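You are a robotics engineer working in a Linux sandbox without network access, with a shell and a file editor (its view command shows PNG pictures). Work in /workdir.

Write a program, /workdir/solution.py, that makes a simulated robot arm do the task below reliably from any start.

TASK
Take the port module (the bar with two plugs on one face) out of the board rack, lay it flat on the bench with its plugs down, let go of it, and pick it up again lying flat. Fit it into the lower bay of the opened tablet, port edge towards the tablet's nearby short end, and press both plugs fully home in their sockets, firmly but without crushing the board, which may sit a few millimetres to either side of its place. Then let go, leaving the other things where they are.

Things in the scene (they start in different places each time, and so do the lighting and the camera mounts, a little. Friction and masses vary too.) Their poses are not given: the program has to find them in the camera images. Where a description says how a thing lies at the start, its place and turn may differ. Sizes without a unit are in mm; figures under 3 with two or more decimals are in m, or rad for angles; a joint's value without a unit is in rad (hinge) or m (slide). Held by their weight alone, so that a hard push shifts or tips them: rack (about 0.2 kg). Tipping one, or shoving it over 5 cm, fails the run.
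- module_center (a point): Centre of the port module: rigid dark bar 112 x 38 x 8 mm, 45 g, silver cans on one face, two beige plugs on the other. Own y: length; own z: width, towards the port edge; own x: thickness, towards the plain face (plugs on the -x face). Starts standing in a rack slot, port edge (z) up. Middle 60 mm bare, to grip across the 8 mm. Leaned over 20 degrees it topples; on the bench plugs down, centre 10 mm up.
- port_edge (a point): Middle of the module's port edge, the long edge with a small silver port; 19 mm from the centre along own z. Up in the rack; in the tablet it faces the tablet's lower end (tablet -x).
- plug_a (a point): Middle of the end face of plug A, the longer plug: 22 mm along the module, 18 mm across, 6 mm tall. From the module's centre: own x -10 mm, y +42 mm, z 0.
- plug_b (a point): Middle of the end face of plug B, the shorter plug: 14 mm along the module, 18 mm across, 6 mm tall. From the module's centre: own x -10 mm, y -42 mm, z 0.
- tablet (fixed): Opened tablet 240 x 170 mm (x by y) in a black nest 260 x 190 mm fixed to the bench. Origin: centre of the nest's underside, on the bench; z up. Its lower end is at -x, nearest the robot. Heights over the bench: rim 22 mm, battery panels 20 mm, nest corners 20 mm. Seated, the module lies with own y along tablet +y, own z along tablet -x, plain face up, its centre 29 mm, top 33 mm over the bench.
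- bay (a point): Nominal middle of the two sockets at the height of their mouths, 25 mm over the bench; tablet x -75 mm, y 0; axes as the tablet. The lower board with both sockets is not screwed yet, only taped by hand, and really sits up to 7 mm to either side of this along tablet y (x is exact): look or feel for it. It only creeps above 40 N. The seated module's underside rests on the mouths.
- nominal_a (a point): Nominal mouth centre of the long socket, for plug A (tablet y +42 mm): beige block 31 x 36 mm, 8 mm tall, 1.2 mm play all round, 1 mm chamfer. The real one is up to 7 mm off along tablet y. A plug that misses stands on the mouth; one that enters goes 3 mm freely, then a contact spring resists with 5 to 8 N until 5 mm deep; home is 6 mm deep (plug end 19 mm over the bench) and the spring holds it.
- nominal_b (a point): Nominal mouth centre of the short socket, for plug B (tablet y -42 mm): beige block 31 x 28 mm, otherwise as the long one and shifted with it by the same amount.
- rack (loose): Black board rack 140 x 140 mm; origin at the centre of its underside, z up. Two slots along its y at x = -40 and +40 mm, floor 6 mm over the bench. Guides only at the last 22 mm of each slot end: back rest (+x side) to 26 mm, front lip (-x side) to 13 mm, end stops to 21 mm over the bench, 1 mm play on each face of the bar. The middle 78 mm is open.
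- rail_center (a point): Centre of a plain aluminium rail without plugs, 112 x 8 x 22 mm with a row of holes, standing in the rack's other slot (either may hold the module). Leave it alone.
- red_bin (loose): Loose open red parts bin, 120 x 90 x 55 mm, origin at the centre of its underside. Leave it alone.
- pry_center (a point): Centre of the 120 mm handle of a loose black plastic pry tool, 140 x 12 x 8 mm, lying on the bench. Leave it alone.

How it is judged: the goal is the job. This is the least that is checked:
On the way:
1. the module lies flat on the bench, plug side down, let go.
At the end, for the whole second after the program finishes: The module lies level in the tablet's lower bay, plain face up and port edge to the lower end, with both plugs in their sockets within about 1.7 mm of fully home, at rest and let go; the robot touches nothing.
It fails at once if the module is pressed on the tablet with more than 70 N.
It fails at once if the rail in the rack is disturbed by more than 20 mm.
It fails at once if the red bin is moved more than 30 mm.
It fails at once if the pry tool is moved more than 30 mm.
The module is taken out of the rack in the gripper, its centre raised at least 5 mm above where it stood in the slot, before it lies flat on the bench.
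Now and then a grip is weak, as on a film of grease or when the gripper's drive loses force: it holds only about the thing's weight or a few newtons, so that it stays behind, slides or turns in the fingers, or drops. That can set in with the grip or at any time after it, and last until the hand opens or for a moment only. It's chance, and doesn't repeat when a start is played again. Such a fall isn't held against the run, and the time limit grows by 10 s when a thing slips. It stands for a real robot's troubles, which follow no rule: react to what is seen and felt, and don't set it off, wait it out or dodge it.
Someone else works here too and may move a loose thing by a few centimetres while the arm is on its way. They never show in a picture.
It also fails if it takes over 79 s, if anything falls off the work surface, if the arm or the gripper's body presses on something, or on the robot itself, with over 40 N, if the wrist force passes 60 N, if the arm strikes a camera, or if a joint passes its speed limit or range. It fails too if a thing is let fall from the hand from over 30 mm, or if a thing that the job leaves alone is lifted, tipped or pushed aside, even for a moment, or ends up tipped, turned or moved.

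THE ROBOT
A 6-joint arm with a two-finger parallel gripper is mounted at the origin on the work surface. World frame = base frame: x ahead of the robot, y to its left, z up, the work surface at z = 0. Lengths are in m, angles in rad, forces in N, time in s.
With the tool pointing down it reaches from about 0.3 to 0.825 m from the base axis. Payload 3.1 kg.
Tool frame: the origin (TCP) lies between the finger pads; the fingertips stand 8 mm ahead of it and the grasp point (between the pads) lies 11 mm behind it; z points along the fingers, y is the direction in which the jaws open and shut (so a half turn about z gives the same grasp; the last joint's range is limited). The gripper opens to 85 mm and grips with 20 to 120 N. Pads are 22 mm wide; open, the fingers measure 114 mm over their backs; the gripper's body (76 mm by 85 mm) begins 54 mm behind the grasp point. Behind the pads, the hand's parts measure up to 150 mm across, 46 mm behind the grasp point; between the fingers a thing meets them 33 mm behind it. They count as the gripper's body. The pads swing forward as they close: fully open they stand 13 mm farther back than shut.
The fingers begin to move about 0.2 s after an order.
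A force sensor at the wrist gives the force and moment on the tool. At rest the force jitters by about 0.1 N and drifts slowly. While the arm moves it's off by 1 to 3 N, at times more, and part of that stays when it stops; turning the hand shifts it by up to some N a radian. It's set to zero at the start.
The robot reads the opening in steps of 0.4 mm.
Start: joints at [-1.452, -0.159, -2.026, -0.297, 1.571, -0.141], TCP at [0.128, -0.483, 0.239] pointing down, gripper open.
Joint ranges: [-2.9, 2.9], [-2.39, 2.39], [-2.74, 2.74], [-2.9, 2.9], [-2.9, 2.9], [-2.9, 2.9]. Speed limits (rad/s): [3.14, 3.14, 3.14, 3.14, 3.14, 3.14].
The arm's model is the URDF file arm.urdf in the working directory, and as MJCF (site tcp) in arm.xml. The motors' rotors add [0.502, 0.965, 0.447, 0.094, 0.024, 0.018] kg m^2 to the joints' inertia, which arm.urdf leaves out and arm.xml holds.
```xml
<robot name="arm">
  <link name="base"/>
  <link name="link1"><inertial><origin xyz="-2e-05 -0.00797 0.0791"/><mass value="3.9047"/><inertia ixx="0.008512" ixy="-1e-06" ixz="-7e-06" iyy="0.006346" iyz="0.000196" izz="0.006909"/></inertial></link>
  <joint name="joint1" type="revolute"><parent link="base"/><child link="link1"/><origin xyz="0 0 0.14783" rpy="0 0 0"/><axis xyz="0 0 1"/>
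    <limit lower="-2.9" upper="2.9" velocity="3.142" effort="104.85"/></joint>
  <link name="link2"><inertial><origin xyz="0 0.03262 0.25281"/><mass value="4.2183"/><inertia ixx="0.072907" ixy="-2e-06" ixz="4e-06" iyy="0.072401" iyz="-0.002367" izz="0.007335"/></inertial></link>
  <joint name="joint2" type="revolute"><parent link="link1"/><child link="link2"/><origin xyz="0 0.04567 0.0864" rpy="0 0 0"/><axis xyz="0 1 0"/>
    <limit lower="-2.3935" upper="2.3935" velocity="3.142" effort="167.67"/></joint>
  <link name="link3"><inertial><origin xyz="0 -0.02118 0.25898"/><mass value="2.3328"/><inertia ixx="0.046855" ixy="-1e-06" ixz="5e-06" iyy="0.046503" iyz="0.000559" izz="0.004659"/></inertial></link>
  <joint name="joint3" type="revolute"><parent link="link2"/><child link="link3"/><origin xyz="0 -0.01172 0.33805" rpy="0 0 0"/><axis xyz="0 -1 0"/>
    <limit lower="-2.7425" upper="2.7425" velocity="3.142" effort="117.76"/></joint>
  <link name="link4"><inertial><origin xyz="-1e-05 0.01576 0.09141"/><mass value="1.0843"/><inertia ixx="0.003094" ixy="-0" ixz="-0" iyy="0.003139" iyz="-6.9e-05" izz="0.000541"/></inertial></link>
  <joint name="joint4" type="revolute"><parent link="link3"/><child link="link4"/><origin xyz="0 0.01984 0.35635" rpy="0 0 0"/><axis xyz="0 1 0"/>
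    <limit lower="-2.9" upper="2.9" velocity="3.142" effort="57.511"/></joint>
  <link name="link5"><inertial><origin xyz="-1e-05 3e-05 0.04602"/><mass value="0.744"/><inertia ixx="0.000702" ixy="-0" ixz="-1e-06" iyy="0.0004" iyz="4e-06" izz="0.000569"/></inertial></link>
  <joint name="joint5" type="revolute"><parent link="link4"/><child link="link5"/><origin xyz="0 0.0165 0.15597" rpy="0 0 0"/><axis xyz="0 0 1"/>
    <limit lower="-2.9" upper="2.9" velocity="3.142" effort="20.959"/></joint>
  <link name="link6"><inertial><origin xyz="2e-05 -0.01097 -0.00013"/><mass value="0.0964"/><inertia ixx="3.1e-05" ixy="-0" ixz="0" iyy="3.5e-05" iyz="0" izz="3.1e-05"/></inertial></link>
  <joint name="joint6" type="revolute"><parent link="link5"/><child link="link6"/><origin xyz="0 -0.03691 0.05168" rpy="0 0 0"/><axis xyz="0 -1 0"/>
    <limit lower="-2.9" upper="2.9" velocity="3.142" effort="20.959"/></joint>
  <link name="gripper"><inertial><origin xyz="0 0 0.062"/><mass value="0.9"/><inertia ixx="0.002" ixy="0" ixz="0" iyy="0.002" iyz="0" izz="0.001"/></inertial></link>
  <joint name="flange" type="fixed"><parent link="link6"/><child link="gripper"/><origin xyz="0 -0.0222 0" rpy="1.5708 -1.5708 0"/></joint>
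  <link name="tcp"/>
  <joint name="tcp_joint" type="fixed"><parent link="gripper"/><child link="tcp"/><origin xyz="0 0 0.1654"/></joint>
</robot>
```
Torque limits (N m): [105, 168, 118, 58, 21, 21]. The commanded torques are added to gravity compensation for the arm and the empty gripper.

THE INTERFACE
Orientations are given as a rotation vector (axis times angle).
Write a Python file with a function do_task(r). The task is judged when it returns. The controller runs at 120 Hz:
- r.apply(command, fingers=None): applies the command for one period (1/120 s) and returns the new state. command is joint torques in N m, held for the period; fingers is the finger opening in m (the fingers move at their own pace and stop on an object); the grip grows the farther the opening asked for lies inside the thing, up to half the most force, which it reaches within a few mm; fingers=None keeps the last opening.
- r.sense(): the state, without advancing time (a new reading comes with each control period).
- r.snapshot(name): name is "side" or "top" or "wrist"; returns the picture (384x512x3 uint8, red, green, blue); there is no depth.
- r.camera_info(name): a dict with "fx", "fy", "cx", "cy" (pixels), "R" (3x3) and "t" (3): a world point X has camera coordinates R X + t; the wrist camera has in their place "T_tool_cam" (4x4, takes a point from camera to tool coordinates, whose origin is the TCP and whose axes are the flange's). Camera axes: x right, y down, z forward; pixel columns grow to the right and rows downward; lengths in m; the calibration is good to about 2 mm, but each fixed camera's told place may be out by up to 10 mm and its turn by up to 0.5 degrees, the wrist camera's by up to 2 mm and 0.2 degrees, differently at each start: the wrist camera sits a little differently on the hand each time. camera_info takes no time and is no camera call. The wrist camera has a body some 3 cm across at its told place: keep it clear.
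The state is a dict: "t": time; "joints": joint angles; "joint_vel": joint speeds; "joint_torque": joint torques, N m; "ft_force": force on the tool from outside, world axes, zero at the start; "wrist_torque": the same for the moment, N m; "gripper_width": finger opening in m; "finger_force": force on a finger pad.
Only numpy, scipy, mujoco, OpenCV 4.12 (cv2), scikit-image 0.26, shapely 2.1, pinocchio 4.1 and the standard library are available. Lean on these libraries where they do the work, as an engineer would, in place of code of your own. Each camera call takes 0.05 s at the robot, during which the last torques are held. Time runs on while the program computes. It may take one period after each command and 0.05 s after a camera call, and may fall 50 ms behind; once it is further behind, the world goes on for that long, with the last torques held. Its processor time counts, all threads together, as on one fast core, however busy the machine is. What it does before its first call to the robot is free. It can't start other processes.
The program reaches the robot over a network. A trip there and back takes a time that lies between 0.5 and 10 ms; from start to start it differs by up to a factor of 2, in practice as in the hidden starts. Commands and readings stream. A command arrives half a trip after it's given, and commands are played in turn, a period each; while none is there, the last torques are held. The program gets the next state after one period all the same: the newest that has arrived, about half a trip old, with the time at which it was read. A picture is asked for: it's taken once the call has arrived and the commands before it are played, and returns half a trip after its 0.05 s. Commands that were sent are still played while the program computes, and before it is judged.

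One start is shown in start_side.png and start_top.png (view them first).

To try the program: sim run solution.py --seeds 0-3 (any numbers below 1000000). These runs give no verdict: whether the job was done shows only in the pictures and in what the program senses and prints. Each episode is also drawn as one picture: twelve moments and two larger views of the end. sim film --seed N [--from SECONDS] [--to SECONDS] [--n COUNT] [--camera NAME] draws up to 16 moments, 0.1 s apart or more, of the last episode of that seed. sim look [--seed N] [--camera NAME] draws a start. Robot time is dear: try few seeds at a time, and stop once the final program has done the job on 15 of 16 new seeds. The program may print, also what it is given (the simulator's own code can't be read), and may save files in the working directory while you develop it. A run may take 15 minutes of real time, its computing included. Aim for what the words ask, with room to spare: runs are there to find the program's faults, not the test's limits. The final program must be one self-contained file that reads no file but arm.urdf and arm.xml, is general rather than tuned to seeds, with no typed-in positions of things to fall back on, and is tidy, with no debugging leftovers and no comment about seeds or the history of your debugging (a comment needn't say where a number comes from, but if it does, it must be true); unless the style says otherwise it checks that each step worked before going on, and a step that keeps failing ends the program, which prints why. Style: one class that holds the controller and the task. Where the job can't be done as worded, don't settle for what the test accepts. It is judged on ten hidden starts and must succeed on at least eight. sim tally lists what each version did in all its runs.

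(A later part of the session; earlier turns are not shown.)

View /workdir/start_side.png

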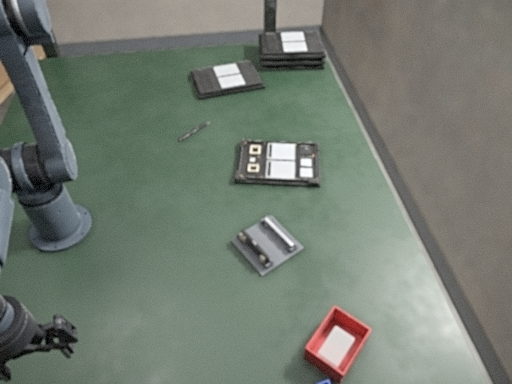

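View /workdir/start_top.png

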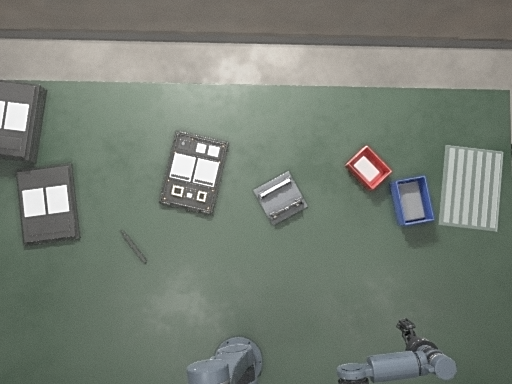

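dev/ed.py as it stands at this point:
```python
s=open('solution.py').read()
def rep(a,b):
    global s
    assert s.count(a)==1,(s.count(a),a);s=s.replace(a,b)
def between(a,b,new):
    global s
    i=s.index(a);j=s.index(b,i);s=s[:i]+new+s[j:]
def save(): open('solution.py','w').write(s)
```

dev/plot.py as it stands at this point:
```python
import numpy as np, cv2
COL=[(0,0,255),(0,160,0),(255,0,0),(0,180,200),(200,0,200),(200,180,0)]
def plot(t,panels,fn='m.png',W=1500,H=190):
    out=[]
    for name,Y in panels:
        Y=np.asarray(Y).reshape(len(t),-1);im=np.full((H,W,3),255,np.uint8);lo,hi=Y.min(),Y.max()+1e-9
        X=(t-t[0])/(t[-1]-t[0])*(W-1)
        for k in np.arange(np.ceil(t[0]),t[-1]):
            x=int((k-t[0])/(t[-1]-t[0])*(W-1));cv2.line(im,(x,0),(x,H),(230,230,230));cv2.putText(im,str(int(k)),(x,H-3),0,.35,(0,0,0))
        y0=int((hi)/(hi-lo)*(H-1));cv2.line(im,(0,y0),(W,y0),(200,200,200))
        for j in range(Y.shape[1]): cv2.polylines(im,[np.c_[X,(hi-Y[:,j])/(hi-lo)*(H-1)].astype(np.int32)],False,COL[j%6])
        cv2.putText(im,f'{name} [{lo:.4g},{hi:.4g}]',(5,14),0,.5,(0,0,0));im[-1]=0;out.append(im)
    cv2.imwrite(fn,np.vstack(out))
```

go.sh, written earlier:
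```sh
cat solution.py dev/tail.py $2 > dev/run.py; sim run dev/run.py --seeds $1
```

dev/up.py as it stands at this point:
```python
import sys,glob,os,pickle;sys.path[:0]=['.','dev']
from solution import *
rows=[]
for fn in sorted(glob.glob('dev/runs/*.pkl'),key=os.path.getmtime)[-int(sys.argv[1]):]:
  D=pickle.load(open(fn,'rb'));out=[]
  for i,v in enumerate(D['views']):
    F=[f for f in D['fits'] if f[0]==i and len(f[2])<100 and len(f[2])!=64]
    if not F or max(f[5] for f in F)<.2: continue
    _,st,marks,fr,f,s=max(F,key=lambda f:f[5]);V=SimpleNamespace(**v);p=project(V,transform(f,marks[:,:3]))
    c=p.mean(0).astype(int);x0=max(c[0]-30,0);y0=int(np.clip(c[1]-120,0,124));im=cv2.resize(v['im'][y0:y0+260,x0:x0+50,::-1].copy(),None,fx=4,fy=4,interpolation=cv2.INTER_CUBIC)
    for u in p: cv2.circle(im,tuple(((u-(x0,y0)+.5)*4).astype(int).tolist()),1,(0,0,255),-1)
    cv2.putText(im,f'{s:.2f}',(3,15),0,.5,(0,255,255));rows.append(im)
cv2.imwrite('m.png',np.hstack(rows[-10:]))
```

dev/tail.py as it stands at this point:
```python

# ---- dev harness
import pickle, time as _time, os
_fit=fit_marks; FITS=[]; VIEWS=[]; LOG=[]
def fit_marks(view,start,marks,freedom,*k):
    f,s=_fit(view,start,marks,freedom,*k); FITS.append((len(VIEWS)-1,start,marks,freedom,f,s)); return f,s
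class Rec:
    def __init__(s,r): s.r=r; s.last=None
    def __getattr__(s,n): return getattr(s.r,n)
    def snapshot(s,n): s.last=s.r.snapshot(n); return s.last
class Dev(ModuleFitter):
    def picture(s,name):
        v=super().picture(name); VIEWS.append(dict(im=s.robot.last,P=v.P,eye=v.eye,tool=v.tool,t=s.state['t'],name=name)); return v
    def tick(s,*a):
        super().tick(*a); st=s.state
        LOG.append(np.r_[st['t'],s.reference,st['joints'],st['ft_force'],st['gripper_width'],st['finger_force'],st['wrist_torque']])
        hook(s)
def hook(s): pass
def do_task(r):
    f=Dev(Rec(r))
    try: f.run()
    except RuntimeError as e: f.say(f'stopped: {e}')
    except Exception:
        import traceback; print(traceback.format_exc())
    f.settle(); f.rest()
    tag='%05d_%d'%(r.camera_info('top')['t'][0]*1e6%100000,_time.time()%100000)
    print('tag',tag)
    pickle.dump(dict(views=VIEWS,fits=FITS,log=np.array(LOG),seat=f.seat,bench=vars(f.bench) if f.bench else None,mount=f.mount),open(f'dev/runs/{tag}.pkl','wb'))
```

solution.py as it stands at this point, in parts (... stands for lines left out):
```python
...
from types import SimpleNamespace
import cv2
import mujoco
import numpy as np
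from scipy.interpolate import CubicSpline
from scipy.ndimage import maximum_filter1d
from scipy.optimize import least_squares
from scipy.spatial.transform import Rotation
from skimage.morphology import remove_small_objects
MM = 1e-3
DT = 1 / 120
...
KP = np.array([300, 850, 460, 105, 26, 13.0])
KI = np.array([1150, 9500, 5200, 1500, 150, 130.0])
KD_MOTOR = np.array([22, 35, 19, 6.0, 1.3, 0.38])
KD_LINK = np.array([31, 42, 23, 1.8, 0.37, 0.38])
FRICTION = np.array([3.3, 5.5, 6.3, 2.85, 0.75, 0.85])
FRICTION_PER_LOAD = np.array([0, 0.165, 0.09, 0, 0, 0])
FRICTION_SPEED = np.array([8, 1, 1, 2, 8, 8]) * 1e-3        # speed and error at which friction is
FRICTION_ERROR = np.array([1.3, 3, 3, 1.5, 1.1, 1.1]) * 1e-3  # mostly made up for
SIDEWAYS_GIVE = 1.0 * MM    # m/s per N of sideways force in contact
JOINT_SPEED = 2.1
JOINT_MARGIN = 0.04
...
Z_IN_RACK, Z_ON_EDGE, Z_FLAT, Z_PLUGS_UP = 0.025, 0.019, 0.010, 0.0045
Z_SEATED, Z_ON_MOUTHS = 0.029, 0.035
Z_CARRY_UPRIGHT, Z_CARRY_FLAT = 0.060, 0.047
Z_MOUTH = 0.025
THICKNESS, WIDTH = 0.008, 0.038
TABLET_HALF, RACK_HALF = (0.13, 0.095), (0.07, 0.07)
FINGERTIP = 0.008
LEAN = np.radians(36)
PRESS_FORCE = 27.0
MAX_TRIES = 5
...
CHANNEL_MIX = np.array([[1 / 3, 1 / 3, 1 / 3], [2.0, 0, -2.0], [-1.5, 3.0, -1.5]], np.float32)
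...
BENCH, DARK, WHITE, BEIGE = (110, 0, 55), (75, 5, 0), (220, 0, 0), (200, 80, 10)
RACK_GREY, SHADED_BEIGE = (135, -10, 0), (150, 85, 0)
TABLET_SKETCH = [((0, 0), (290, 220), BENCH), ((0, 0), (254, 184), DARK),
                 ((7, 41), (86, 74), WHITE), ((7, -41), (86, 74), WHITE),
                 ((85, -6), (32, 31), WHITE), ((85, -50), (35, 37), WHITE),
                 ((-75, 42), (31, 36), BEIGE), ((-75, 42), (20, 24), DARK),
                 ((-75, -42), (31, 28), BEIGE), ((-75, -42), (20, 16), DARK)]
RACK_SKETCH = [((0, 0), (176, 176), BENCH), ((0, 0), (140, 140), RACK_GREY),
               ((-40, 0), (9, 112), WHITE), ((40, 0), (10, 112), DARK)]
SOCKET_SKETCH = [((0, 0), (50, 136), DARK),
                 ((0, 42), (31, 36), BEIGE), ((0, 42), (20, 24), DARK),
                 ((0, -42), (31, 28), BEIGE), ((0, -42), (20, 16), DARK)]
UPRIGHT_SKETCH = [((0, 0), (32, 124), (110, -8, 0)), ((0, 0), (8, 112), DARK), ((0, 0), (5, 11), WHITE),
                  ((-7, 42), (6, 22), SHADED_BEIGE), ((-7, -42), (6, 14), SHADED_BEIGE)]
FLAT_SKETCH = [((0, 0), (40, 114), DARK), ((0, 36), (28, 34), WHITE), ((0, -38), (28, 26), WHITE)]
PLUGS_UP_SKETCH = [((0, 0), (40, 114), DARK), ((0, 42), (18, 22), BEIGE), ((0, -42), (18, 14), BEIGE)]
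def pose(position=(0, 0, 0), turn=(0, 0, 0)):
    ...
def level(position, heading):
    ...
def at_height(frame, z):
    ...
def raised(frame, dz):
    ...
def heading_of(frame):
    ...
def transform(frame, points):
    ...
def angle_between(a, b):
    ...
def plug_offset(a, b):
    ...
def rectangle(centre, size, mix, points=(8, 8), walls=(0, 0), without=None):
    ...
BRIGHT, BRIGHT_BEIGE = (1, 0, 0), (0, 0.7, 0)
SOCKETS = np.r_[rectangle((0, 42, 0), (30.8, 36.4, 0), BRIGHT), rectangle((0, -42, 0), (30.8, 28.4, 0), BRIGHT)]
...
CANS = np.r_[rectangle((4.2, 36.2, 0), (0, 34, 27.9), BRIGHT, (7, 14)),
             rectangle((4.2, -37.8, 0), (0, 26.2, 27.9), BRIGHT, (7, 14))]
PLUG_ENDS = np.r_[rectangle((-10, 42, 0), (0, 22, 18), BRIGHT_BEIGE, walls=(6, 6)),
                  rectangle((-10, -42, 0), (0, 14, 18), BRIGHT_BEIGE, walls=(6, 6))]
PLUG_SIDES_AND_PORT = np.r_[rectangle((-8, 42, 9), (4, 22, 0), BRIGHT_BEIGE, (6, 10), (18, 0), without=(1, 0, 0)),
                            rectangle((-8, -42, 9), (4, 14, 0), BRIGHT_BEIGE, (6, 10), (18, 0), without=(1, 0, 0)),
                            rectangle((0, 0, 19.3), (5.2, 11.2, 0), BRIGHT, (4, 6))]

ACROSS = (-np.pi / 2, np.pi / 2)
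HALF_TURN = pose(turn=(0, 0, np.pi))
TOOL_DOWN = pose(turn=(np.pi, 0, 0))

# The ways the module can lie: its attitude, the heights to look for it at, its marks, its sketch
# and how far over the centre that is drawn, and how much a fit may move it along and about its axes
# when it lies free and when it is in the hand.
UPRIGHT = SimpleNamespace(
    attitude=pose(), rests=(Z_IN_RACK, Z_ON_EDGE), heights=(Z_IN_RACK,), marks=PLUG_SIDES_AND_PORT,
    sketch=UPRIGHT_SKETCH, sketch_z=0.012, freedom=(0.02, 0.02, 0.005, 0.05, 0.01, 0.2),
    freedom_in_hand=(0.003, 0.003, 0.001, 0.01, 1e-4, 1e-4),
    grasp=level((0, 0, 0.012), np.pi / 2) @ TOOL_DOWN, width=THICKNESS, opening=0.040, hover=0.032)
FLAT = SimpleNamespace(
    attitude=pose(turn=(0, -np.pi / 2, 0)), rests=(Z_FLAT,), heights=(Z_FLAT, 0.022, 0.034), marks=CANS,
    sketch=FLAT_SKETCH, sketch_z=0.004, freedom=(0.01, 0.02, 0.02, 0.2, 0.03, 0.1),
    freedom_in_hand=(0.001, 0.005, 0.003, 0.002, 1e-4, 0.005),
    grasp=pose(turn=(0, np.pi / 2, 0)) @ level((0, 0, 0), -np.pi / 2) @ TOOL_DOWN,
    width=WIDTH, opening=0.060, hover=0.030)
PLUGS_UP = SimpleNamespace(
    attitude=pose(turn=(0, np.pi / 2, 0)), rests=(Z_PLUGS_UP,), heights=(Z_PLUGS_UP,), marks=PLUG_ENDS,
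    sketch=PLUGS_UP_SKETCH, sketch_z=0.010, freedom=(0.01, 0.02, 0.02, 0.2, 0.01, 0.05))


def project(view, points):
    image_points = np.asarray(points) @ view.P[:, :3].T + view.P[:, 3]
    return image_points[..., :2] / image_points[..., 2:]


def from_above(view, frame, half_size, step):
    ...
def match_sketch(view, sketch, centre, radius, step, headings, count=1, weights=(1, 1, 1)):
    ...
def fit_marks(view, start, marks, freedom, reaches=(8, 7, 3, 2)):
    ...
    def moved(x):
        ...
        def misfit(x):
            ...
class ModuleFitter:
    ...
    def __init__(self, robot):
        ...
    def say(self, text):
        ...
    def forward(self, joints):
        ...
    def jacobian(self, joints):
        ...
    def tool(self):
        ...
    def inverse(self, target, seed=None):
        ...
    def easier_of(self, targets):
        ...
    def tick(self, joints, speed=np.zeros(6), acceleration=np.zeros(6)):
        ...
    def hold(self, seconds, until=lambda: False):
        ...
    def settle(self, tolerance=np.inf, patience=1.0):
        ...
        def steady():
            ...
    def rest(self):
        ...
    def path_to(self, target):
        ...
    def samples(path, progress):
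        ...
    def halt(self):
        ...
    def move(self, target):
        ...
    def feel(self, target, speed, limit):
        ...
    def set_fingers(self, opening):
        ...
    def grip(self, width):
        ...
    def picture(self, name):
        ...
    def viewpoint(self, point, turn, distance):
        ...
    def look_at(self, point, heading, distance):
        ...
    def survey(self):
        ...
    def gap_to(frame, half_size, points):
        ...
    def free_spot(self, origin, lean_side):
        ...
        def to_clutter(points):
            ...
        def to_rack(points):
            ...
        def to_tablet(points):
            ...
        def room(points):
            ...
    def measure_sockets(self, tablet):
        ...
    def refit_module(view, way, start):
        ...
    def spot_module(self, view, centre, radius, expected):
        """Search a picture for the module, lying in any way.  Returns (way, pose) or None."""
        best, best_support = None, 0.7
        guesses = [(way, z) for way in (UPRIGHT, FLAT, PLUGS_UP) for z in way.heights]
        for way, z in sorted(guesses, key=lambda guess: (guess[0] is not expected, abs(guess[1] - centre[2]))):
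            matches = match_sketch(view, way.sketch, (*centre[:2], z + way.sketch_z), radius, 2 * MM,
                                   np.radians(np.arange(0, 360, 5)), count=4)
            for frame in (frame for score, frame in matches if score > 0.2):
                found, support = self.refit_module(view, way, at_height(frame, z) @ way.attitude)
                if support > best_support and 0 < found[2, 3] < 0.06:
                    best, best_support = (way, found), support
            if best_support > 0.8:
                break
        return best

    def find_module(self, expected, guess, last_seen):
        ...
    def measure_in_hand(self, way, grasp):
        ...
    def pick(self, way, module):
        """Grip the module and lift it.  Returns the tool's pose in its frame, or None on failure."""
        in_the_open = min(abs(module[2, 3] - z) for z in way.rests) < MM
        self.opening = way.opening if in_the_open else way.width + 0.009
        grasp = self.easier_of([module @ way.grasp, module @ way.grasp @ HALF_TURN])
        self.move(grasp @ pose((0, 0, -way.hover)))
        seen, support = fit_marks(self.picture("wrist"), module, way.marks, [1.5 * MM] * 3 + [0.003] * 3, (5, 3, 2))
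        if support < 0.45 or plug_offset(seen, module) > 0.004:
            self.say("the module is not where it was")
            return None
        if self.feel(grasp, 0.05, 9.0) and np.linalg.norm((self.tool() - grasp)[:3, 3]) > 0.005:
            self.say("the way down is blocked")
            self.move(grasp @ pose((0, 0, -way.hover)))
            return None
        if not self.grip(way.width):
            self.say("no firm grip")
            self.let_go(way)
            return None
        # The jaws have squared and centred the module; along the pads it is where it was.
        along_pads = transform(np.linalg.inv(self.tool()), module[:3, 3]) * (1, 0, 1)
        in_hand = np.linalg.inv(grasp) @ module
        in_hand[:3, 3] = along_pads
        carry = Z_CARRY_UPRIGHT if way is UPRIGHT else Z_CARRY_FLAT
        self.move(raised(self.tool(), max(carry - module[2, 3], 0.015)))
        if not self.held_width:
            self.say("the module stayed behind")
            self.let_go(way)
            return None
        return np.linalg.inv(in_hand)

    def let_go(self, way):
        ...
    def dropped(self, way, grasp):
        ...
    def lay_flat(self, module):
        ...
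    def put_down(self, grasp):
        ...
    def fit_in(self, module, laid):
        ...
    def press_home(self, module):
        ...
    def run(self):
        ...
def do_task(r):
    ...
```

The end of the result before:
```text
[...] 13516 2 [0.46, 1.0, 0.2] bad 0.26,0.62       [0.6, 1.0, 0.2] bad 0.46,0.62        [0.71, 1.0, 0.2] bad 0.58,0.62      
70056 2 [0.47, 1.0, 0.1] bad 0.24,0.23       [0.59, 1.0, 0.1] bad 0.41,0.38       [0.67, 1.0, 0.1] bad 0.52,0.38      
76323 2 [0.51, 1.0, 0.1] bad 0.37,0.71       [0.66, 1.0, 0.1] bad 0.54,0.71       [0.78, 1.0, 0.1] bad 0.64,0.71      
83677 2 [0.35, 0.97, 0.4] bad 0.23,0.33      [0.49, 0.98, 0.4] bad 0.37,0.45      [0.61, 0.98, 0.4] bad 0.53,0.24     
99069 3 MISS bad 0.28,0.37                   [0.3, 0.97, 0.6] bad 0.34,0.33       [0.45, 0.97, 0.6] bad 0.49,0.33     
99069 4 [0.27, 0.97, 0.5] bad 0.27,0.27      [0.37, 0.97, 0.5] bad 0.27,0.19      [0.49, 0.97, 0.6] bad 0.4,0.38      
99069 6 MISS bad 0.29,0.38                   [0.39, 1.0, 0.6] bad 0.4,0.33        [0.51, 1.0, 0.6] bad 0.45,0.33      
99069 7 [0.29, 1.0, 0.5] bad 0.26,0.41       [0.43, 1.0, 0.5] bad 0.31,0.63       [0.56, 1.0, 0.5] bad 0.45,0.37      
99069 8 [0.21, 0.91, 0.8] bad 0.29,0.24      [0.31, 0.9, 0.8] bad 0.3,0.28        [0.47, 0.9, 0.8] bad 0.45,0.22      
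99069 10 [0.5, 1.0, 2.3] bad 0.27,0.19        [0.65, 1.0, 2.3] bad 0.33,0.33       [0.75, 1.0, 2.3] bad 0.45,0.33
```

```bash
cd /workdir; cat > dev/edit9.py <<'E'
from ed import *
between('# The ways the module','def project','''# The ways the module can lie.  rests: its heights when it lies level; heights: where to look for it;
# sketch_z: how far over its centre the sketch is drawn; weights: of the channels for the sketch;
# freedom: how far a fit may move it along and about its own axes; grasp: the tool in its frame.
UPRIGHT = SimpleNamespace(
    attitude=pose(), rests=(Z_IN_RACK, Z_ON_EDGE), heights=(Z_IN_RACK,),
    sketch=UPRIGHT_SKETCH, sketch_z=0.012, weights=(0.4, 1, 0.1), marks=PLUG_SIDES_AND_PORT,
    freedom=(0.02, 0.02, 0.005, 0.05, 0.01, 0.2), freedom_in_hand=(0.003, 0.003, 0.001, 0.01, 1e-4, 1e-4),
    grasp=level((0, 0, 0.012), np.pi / 2) @ TOOL_DOWN, width=THICKNESS, opening=0.040, hover=0.032)
FLAT = SimpleNamespace(
    attitude=pose(turn=(0, -np.pi / 2, 0)), rests=(Z_FLAT,), heights=(Z_FLAT, 0.022, 0.034),
    sketch=FLAT_SKETCH, sketch_z=0.004, weights=(1, 1, 1), marks=CANS,
    freedom=(0.01, 0.02, 0.02, 0.2, 0.03, 0.1), freedom_in_hand=(0.001, 0.005, 0.003, 0.002, 1e-4, 0.005),
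    grasp=pose(turn=(0, np.pi / 2, 0)) @ level((0, 0, 0), -np.pi / 2) @ TOOL_DOWN,
    width=WIDTH, opening=0.060, hover=0.030)
PLUGS_UP = SimpleNamespace(
    attitude=pose(turn=(0, np.pi / 2, 0)), rests=(Z_PLUGS_UP,), heights=(Z_PLUGS_UP,),
    sketch=PLUGS_UP_SKETCH, sketch_z=0.010, weights=(0.4, 1, 0.1), marks=PLUG_ENDS,
    freedom=(0.01, 0.02, 0.02, 0.2, 0.01, 0.05))


''')
rep('count=4)','count=5, weights=way.weights)')
rep('None, 0.7\n','None, 0.75\n');rep('best_support > 0.8:','best_support > 0.85:')
rep('''        self.move(grasp @ pose((0, 0, -way.hover)))
        seen, support''','''        self.move(grasp @ pose((0, 0, -way.hover)))
        seen, support''')
save()
E
PYTHONPATH=dev python dev/edit9.py; sed -i 's/^def hook(s): pass/def hook(s):\n    if s.state["t"]>70: raise RuntimeError("dev time")/' dev/tail.py; mv dev/runs/* dev/old; bash dev/go.sh 102 | grep -v drawn;  bash dev/go.sh 105| grep -v drawn; bash dev/go.sh 108-115 | grep -v drawn
cat > dev/ins.py <<'E'
import sys,glob,os,pickle;sys.path[:0]=['.','dev']
from solution import *
np.set_printoptions(precision=1,suppress=True,linewidth=170)
m=ModuleFitter.__new__(ModuleFitter);m.model=mujoco.MjModel.from_xml_path('arm.xml');m.data=mujoco.MjData(m.model)
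for fn in sorted(glob.glob('dev/runs/*.pkl')):
  D=pickle.load(open(fn,'rb'));L=D['log'];seat=D['seat'];H=[];S=[]
  for i,v in enumerate(D['views']):
    F=[f for f in D['fits'] if f[0]==i and len(f[2])==84]
    if not F: continue
    f=max(F,key=lambda f:f[5])[4];h=np.linalg.inv(v['tool'])@f
    if abs(h[2,3])<.005: H.append((v['t'],h))
    elif plug_offset(f,seat)<.004: S.append((np.linalg.inv(seat)@f)[:3,3]*1e3)
  t0,h=H[-1];k=np.flatnonzero(L[:,0]>t0)
  for j in k:
    T=m.forward(L[j,7:13])@h
    if T[2,3]<.035: break
  print(fn[9:14],'inhand',h[:3,3]*1e3,'entry err',(np.linalg.inv(seat)@T)[1:3,3]*1e3,round(plug_offset(T,seat)*1e3,1),'dt',round(L[j,0]-t0,1),'final',S[-1] if S else None, 'Fmax',np.abs(L[j:,13:16]).max(0))
E
python dev/ins.py
```

```text
seed 102: ran (32.95 s, 1.11 s of it while the program computed)
  peaks (forces smoothed over 0.04 s; joint_speed as a share of its limit): {'wrist_N': 25.54, 'joint_speed': 0.68}
  printed:
      6.8 s  sockets at [0.6078 0.1115], camera off by [-0.4 -0.8 -1.1] mm, views agree to 0.2 mm
     11.3 s  the module has shifted in the fingers
     19.2 s  laid the module down
     26.2 s  plugs pushed in, -0.1 mm short of home
     30.7 s  pressed, -0.2 mm short of home
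     31.4 s  the module is seated
    tag 99069_19556
1 run
seed 105: ran (33.91 s, 1.14 s of it while the program computed)
  peaks (forces smoothed over 0.04 s; joint_speed as a share of its limit): {'wrist_N': 26.37, 'joint_speed': 0.68}
  printed:
      8.6 s  sockets at [0.5187 0.2327], camera off by [-0.2 -2.5  1.1] mm, views agree to 0.1 mm
     17.7 s  laid the module down
     27.1 s  plugs pushed in, -0.2 mm short of home
     31.6 s  pressed, -0.2 mm short of home
     32.3 s  the module is seated
    tag 18931_19589
1 run
seed 108: ran (32.66 s, 1.21 s of it while the program computed)
  peaks (forces smoothed over 0.04 s; joint_speed as a share of its limit): {'wrist_N': 27.74, 'joint_speed': 0.68}
  printed:
      7.6 s  sockets at [0.4347 0.1061], camera off by [ 1.7 -0.9 -0.2] mm, views agree to 0.2 mm
     17.0 s  laid the module down
     26.0 s  plugs pushed in, -0.3 mm short of home
     30.4 s  pressed, -0.3 mm short of home
     31.1 s  the module is seated
    tag 83320_19625
seed 109: ran (34.67 s, 1.41 s of it while the program computed)
  peaks (forces smoothed over 0.04 s; joint_speed as a share of its limit): {'wrist_N': 26.83, 'joint_speed': 0.81}
  printed:
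      6.7 s  sockets at [0.5134 0.0837], camera off by [-0.3 -3.1  0.9] mm, views agree to 0.1 mm
     16.0 s  laid the module down
     19.8 s  the module stayed behind
     27.9 s  plugs pushed in, -0.1 mm short of home
     32.4 s  pressed, -0.2 mm short of home
     33.1 s  the module is seated
    tag 52796_19647
seed 110: ran (32.5 s, 1.2 s of it while the program computed)
  peaks (forces smoothed over 0.04 s; joint_speed as a share of its limit): {'wrist_N': 25.95, 'joint_speed': 0.68}
  printed:
      6.8 s  sockets at [0.5123 0.1164], camera off by [ 1.3 -1.1  1.7] mm, views agree to 0.1 mm
     11.0 s  the module has shifted in the fingers
     18.3 s  laid the module down
     25.8 s  plugs pushed in, 0.0 mm short of home
     30.2 s  pressed, -0.2 mm short of home
     30.9 s  the module is seated
    tag 11616_19624
seed 111: ran (30.51 s, 1.17 s of it while the program computed)
  peaks (forces smoothed over 0.04 s; joint_speed as a share of its limit): {'wrist_N': 27.14, 'joint_speed': 0.7}
  printed:
      6.8 s  sockets at [0.4879 0.1822], camera off by [ 0.7 -1.3  1.1] mm, views agree to 0.2 mm
     16.3 s  laid the module down
     23.8 s  plugs pushed in, -0.3 mm short of home
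     28.3 s  pressed, -0.2 mm short of home
     28.9 s  the module is seated
    tag 89045_19623
seed 112: ran (33.09 s, 1.16 s of it while the program computed)
  peaks (forces smoothed over 0.04 s; joint_speed as a share of its limit): {'wrist_N': 25.78, 'joint_speed': 0.68}
  printed:
      8.2 s  sockets at [0.4674 0.0896], camera off by [-0.1 -2.1  1.3] mm, views agree to 0.1 mm
     17.7 s  laid the module down
     26.1 s  plugs pushed in, -2.4 mm short of home
     30.8 s  pressed, -0.2 mm short of home
     31.5 s  the module is seated
    tag 96229_19659
seed 113: ran (31.72 s, 1.16 s of it while the program computed)
  peaks (forces smoothed over 0.04 s; joint_speed as a share of its limit): {'wrist_N': 26.83, 'joint_speed': 0.68}
  printed:
      7.0 s  sockets at [0.6083 0.1923], camera off by [-1.4 -1.4  0.8] mm, views agree to 0.2 mm
     16.1 s  laid the module down
     24.8 s  plugs pushed in, 0.0 mm short of home
     29.5 s  pressed, -0.2 mm short of home
     30.2 s  the module is seated
    tag 21288_19658
seed 114: ran (29.74 s, 1.24 s of it while the program computed)
  peaks (forces smoothed over 0.04 s; joint_speed as a share of its limit): {'wrist_N': 26.39, 'joint_speed': 0.68}
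  printed:
      6.9 s  sockets at [0.5185 0.1813], camera off by [ 0.9 -1.  -0.2] mm, views agree to 0.2 mm
     15.8 s  laid the module down
     23.1 s  plugs pushed in, -0.3 mm short of home
     27.5 s  pressed, -0.2 mm short of home
     28.2 s  the module is seated
    tag 79807_19657
seed 115: ran (31.6 s, 1.19 s of it while the program computed)
  peaks (forces smoothed over 0.04 s; joint_speed as a share of its limit): {'wrist_N': 27.32, 'joint_speed': 0.68}
  printed:
      7.8 s  sockets at [0.4111 0.1011], camera off by [-0.6 -0.9 -1.3] mm, views agree to 0.1 mm
     16.9 s  laid the module down
     24.6 s  plugs pushed in, -0.4 mm short of home
     29.0 s  pressed, -0.3 mm short of home
     30.0 s  the module is seated
    tag 05327_19680
8 run
05327 inhand [-0.5  0.1  0.8] entry err [0.  0.8] 0.9 dt 0.8 final [ 0.1 -0.3 -1.1] Fmax [14.4 13.5 26.5]
11616 inhand [-0.5  0.   0.5] entry err [0.  0.8] 0.9 dt 0.8 final [ 0.5 -0.1 -1.1] Fmax [13.7 14.4 25. ]
18931 inhand [-0.6  0.3  1.1] entry err [-0.7  0.5] 0.9 dt 2.8 final [ 0.  -0.1 -1. ] Fmax [11.9 12.1 24.8]
21288 inhand [-0.5 -0.2  0.9] entry err [ 0.5 -0.1] 0.5 dt 2.4 final [-0.1 -0.2 -1.2] Fmax [13.  13.7 26.8]
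52796 inhand [-0.2 -0.2  0.4] entry err [ 0.4 -0. ] 0.4 dt 1.1 final [-0.  -0.3 -1.2] Fmax [13.7 13.8 26.2]
79807 inhand [-0.6  0.1  1. ] entry err [ 0.3 -0. ] 0.4 dt 0.9 final [-0.2 -0.1 -1.2] Fmax [15.8 13.8 25.1]
83320 inhand [-0.   0.   0.6] entry err [-0.1  0.8] 0.9 dt 2.2 final [-0.2 -0.3 -1.1] Fmax [13.8 11.  26.4]
89045 inhand [-0.2  0.1  0.6] entry err [ 0.5 -0.1] 0.5 dt 0.9 final [-0.2 -0.3 -1.2] Fmax [14.5 13.4 26.1]
96229 inhand [0.3 0.2 1.6] entry err [-0.1  0.7] 0.8 dt 1.8 final [-0.5 -0.2 -1.2] Fmax [11.3  8.8 24.8]
99069 inhand [-0.1  0.   0.6] entry err [ 0.2 -0. ] 0.2 dt 0.8 final [ 0.1 -0.2 -1.2] Fmax [12.2 13.8 24.4]
```

```bash
cd /workdir; cat > dev/c.py <<'E'
import sys,glob,os,pickle;sys.path[:0]=['.','dev']
from solution import *
from plot import plot
T=[]
for fn in sorted(glob.glob('dev/runs/*.pkl')):
  D=pickle.load(open(fn,'rb'));L=D['log']
  v=np.diff(L[:,7:13],axis=0)/np.maximum(np.diff(L[:,0]),1/120)[:,None];i,j=np.unravel_index(np.abs(v).argmax(),v.shape)
  for f in D['fits']:
    if f[3]==UPRIGHT.freedom_in_hand:
      V=SimpleNamespace(**D['views'][f[0]]);print(fn[9:14],round(f[5],2),((np.linalg.inv(f[1])@f[4])[:3,3]*1e3).round(1),round(angle_between(f[1],f[4]),3),'vmax',L[i,0],j,v[i,j].round(2))
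      im=cv2.resize(V.im[120:330,235:305,::-1].copy(),None,fx=4,fy=4,interpolation=cv2.INTER_CUBIC)
      for u in project(V,transform(f[4],f[2][:,:3])): cv2.circle(im,tuple(((u-(235,120)+.5)*4).astype(int).tolist()),2,(0,0,255),-1)
      cv2.putText(im,fn[9:14],(3,15),0,.5,(0,255,255));T.append(im)
  if '52796' in fn: plot(L[1:,0],[('v',v),('F',L[1:,13:16]),('w',np.c_[L[1:,16]*1e3,L[1:,17]])],'p.png')
cv2.imwrite('m.png',np.hstack([T[k] for k in (0,1,2,3,8,9)]))
E
python dev/c.py
```

View /workdir/m.png

View /workdir/p.png

```text
Traceback (most recent call last):
  File "/workdir/dev/c.py", line 9, in <module>
    if f[3]==UPRIGHT.freedom_in_hand:
       ^^^^^^^^^^^^^^^^^^^^^^^^^^^^^
ValueError: The truth value of an array with more than one element is ambiguous. Use a.any() or a.all()
```

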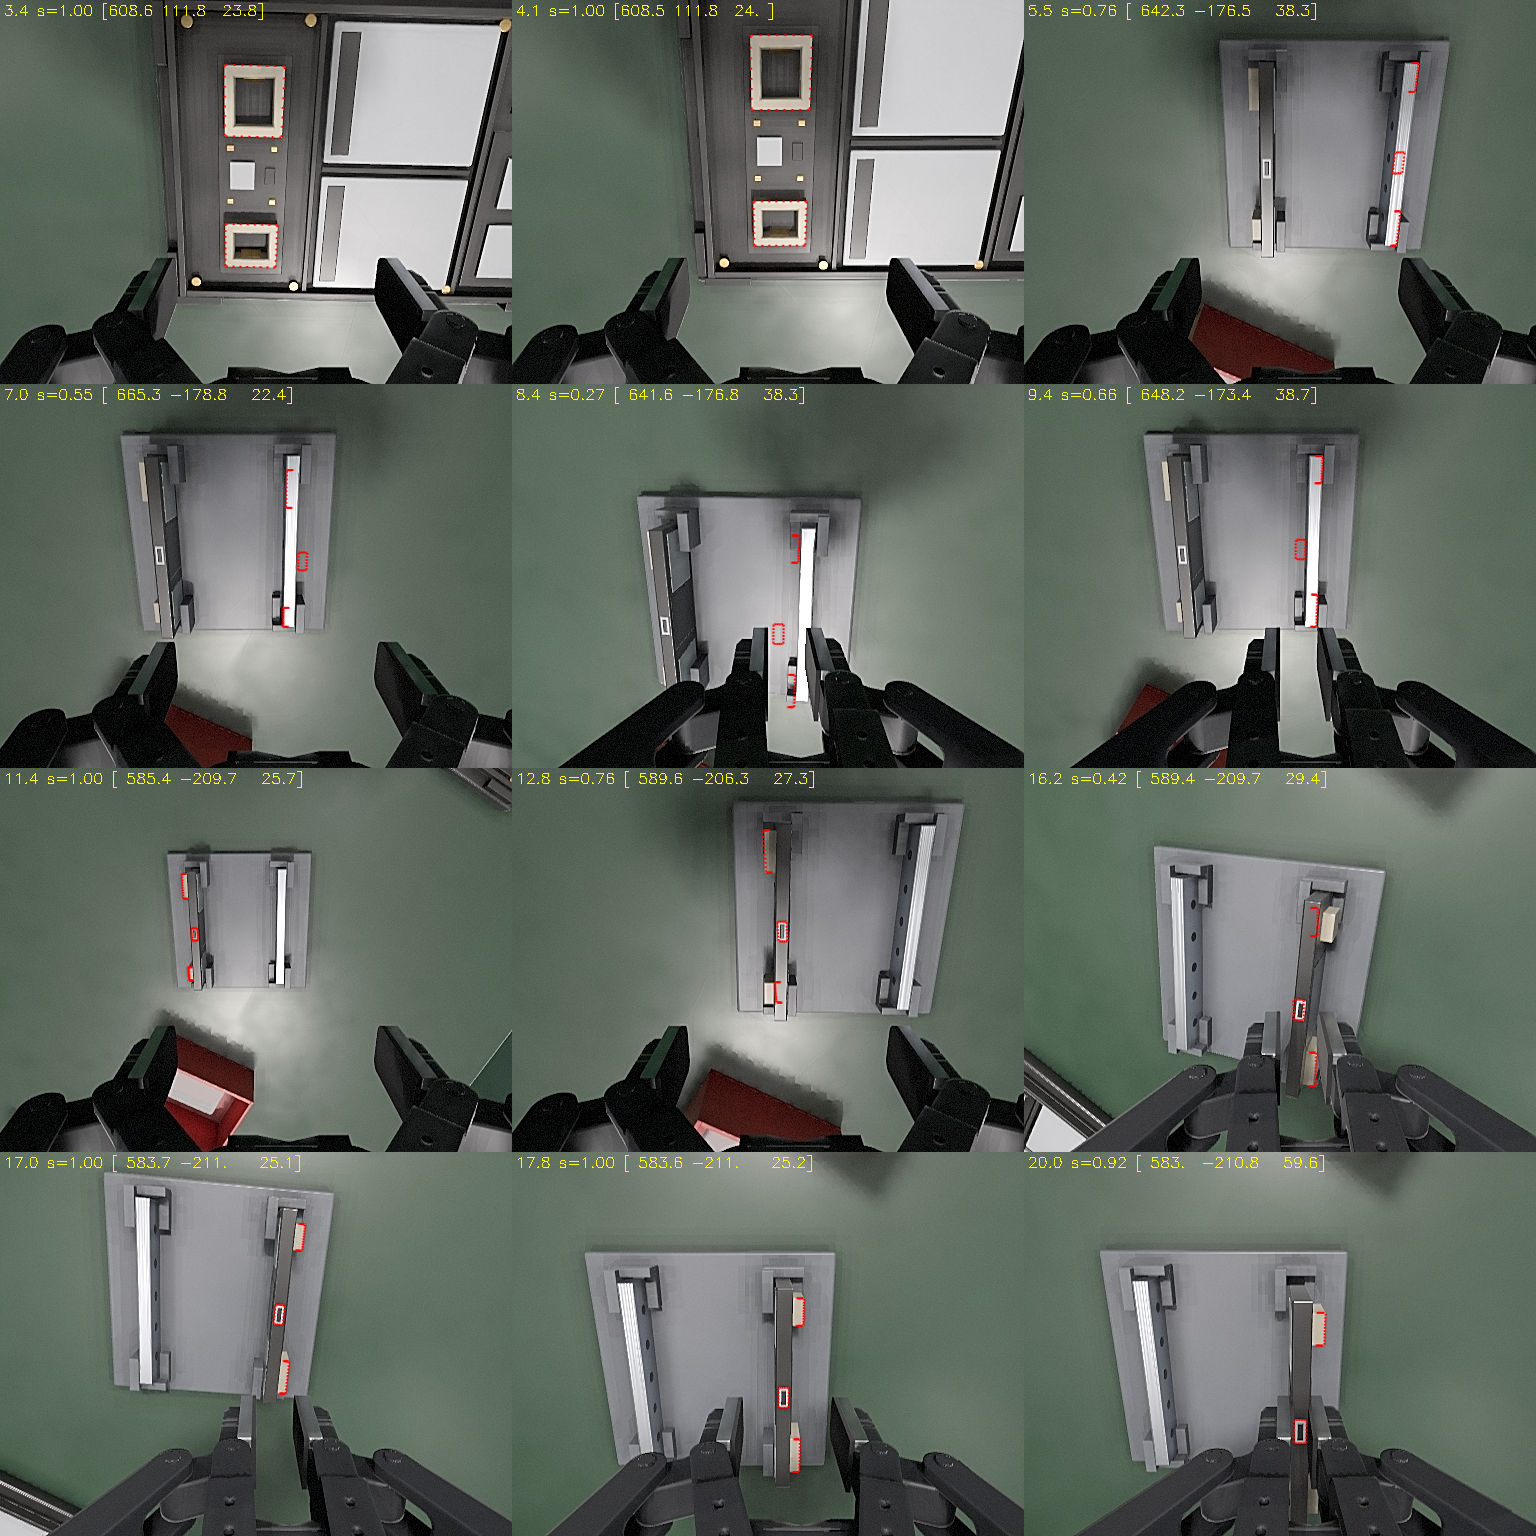

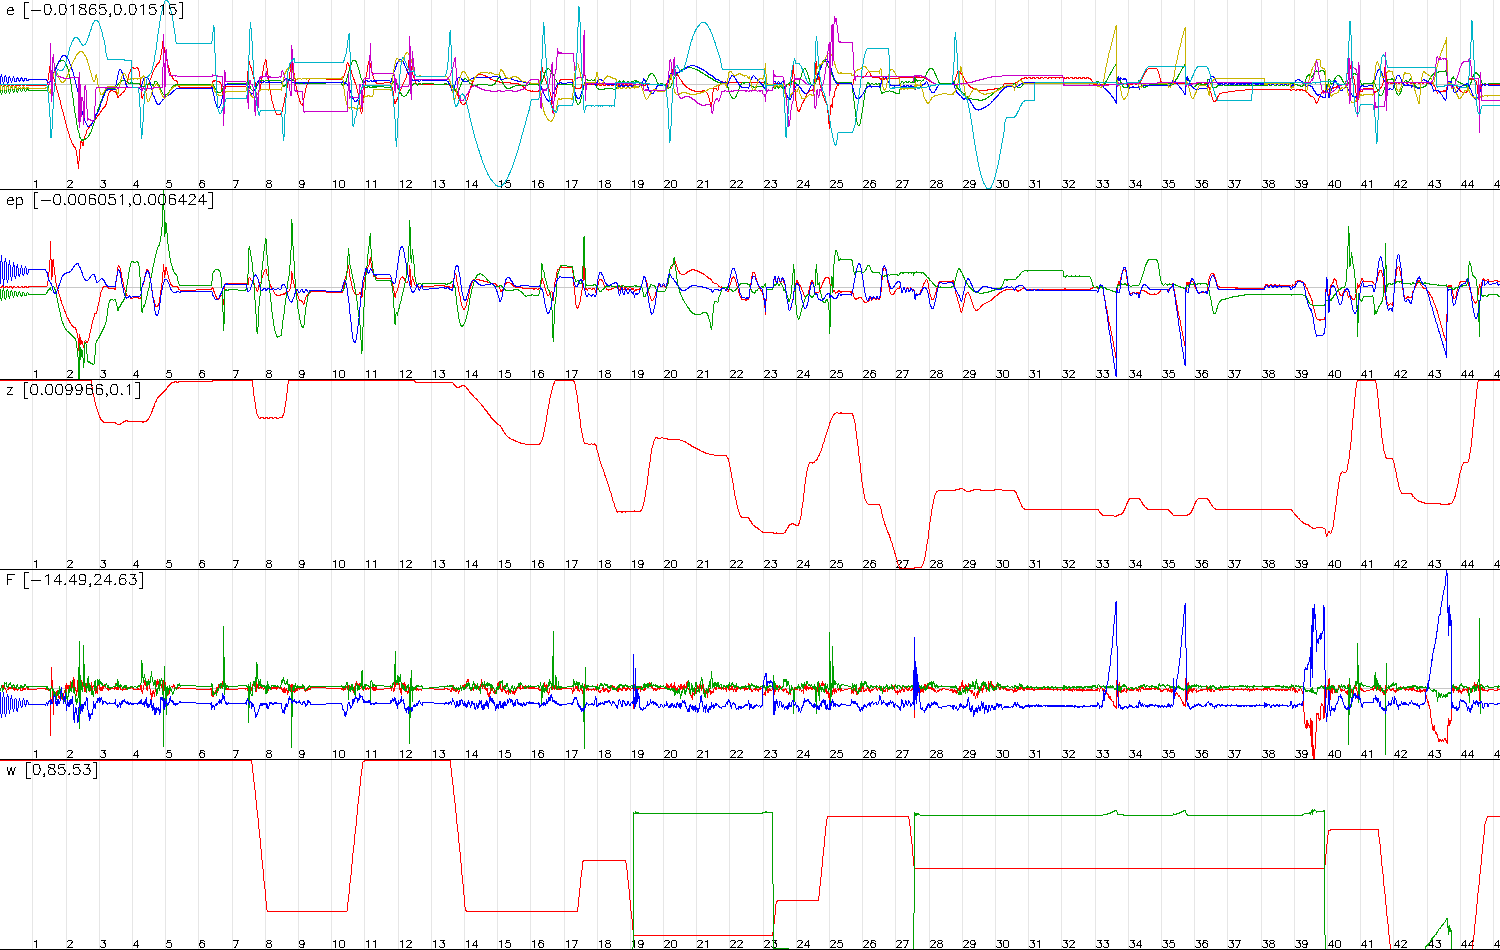

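```bash
cd /workdir; sed -i 's/if f\[3\]==/if tuple(f[3])==/' dev/c.py; python dev/c.py
```

View /workdir/m.png

View /workdir/p.png

```text
05327 0.89 [-0.1 -0.7 -1. ] 0.014 vmax 4.2167 5 -2.14
11616 0.94 [0.2 1.6 1. ] 0.065 vmax 2.35 5 2.15
18931 0.86 [-0.  -0.5  1. ] 0.005 vmax 6.5917 5 -2.15
21288 0.94 [-0.2 -0.5 -0.7] 0.011 vmax 6.125 5 -2.15
52796 0.89 [-0.2  0.  -0.3] 0.0 vmax 12.325 5 2.25
79807 0.83 [ 0.  -0.2 -0.7] 0.002 vmax 4.4167 5 -2.16
83320 0.89 [-0.1 -0.2 -0.2] 0.002 vmax 4.9917 5 -2.14
89045 0.94 [-0.1 -1.  -1.7] 0.005 vmax 12.5417 5 2.2
96229 0.89 [ 0.  -0.1 -0.2] 0.005 vmax 6.15 5 -2.14
99069 0.97 [0.1 2.7 2.1] 0.092 vmax 4.35 5 -2.14
```

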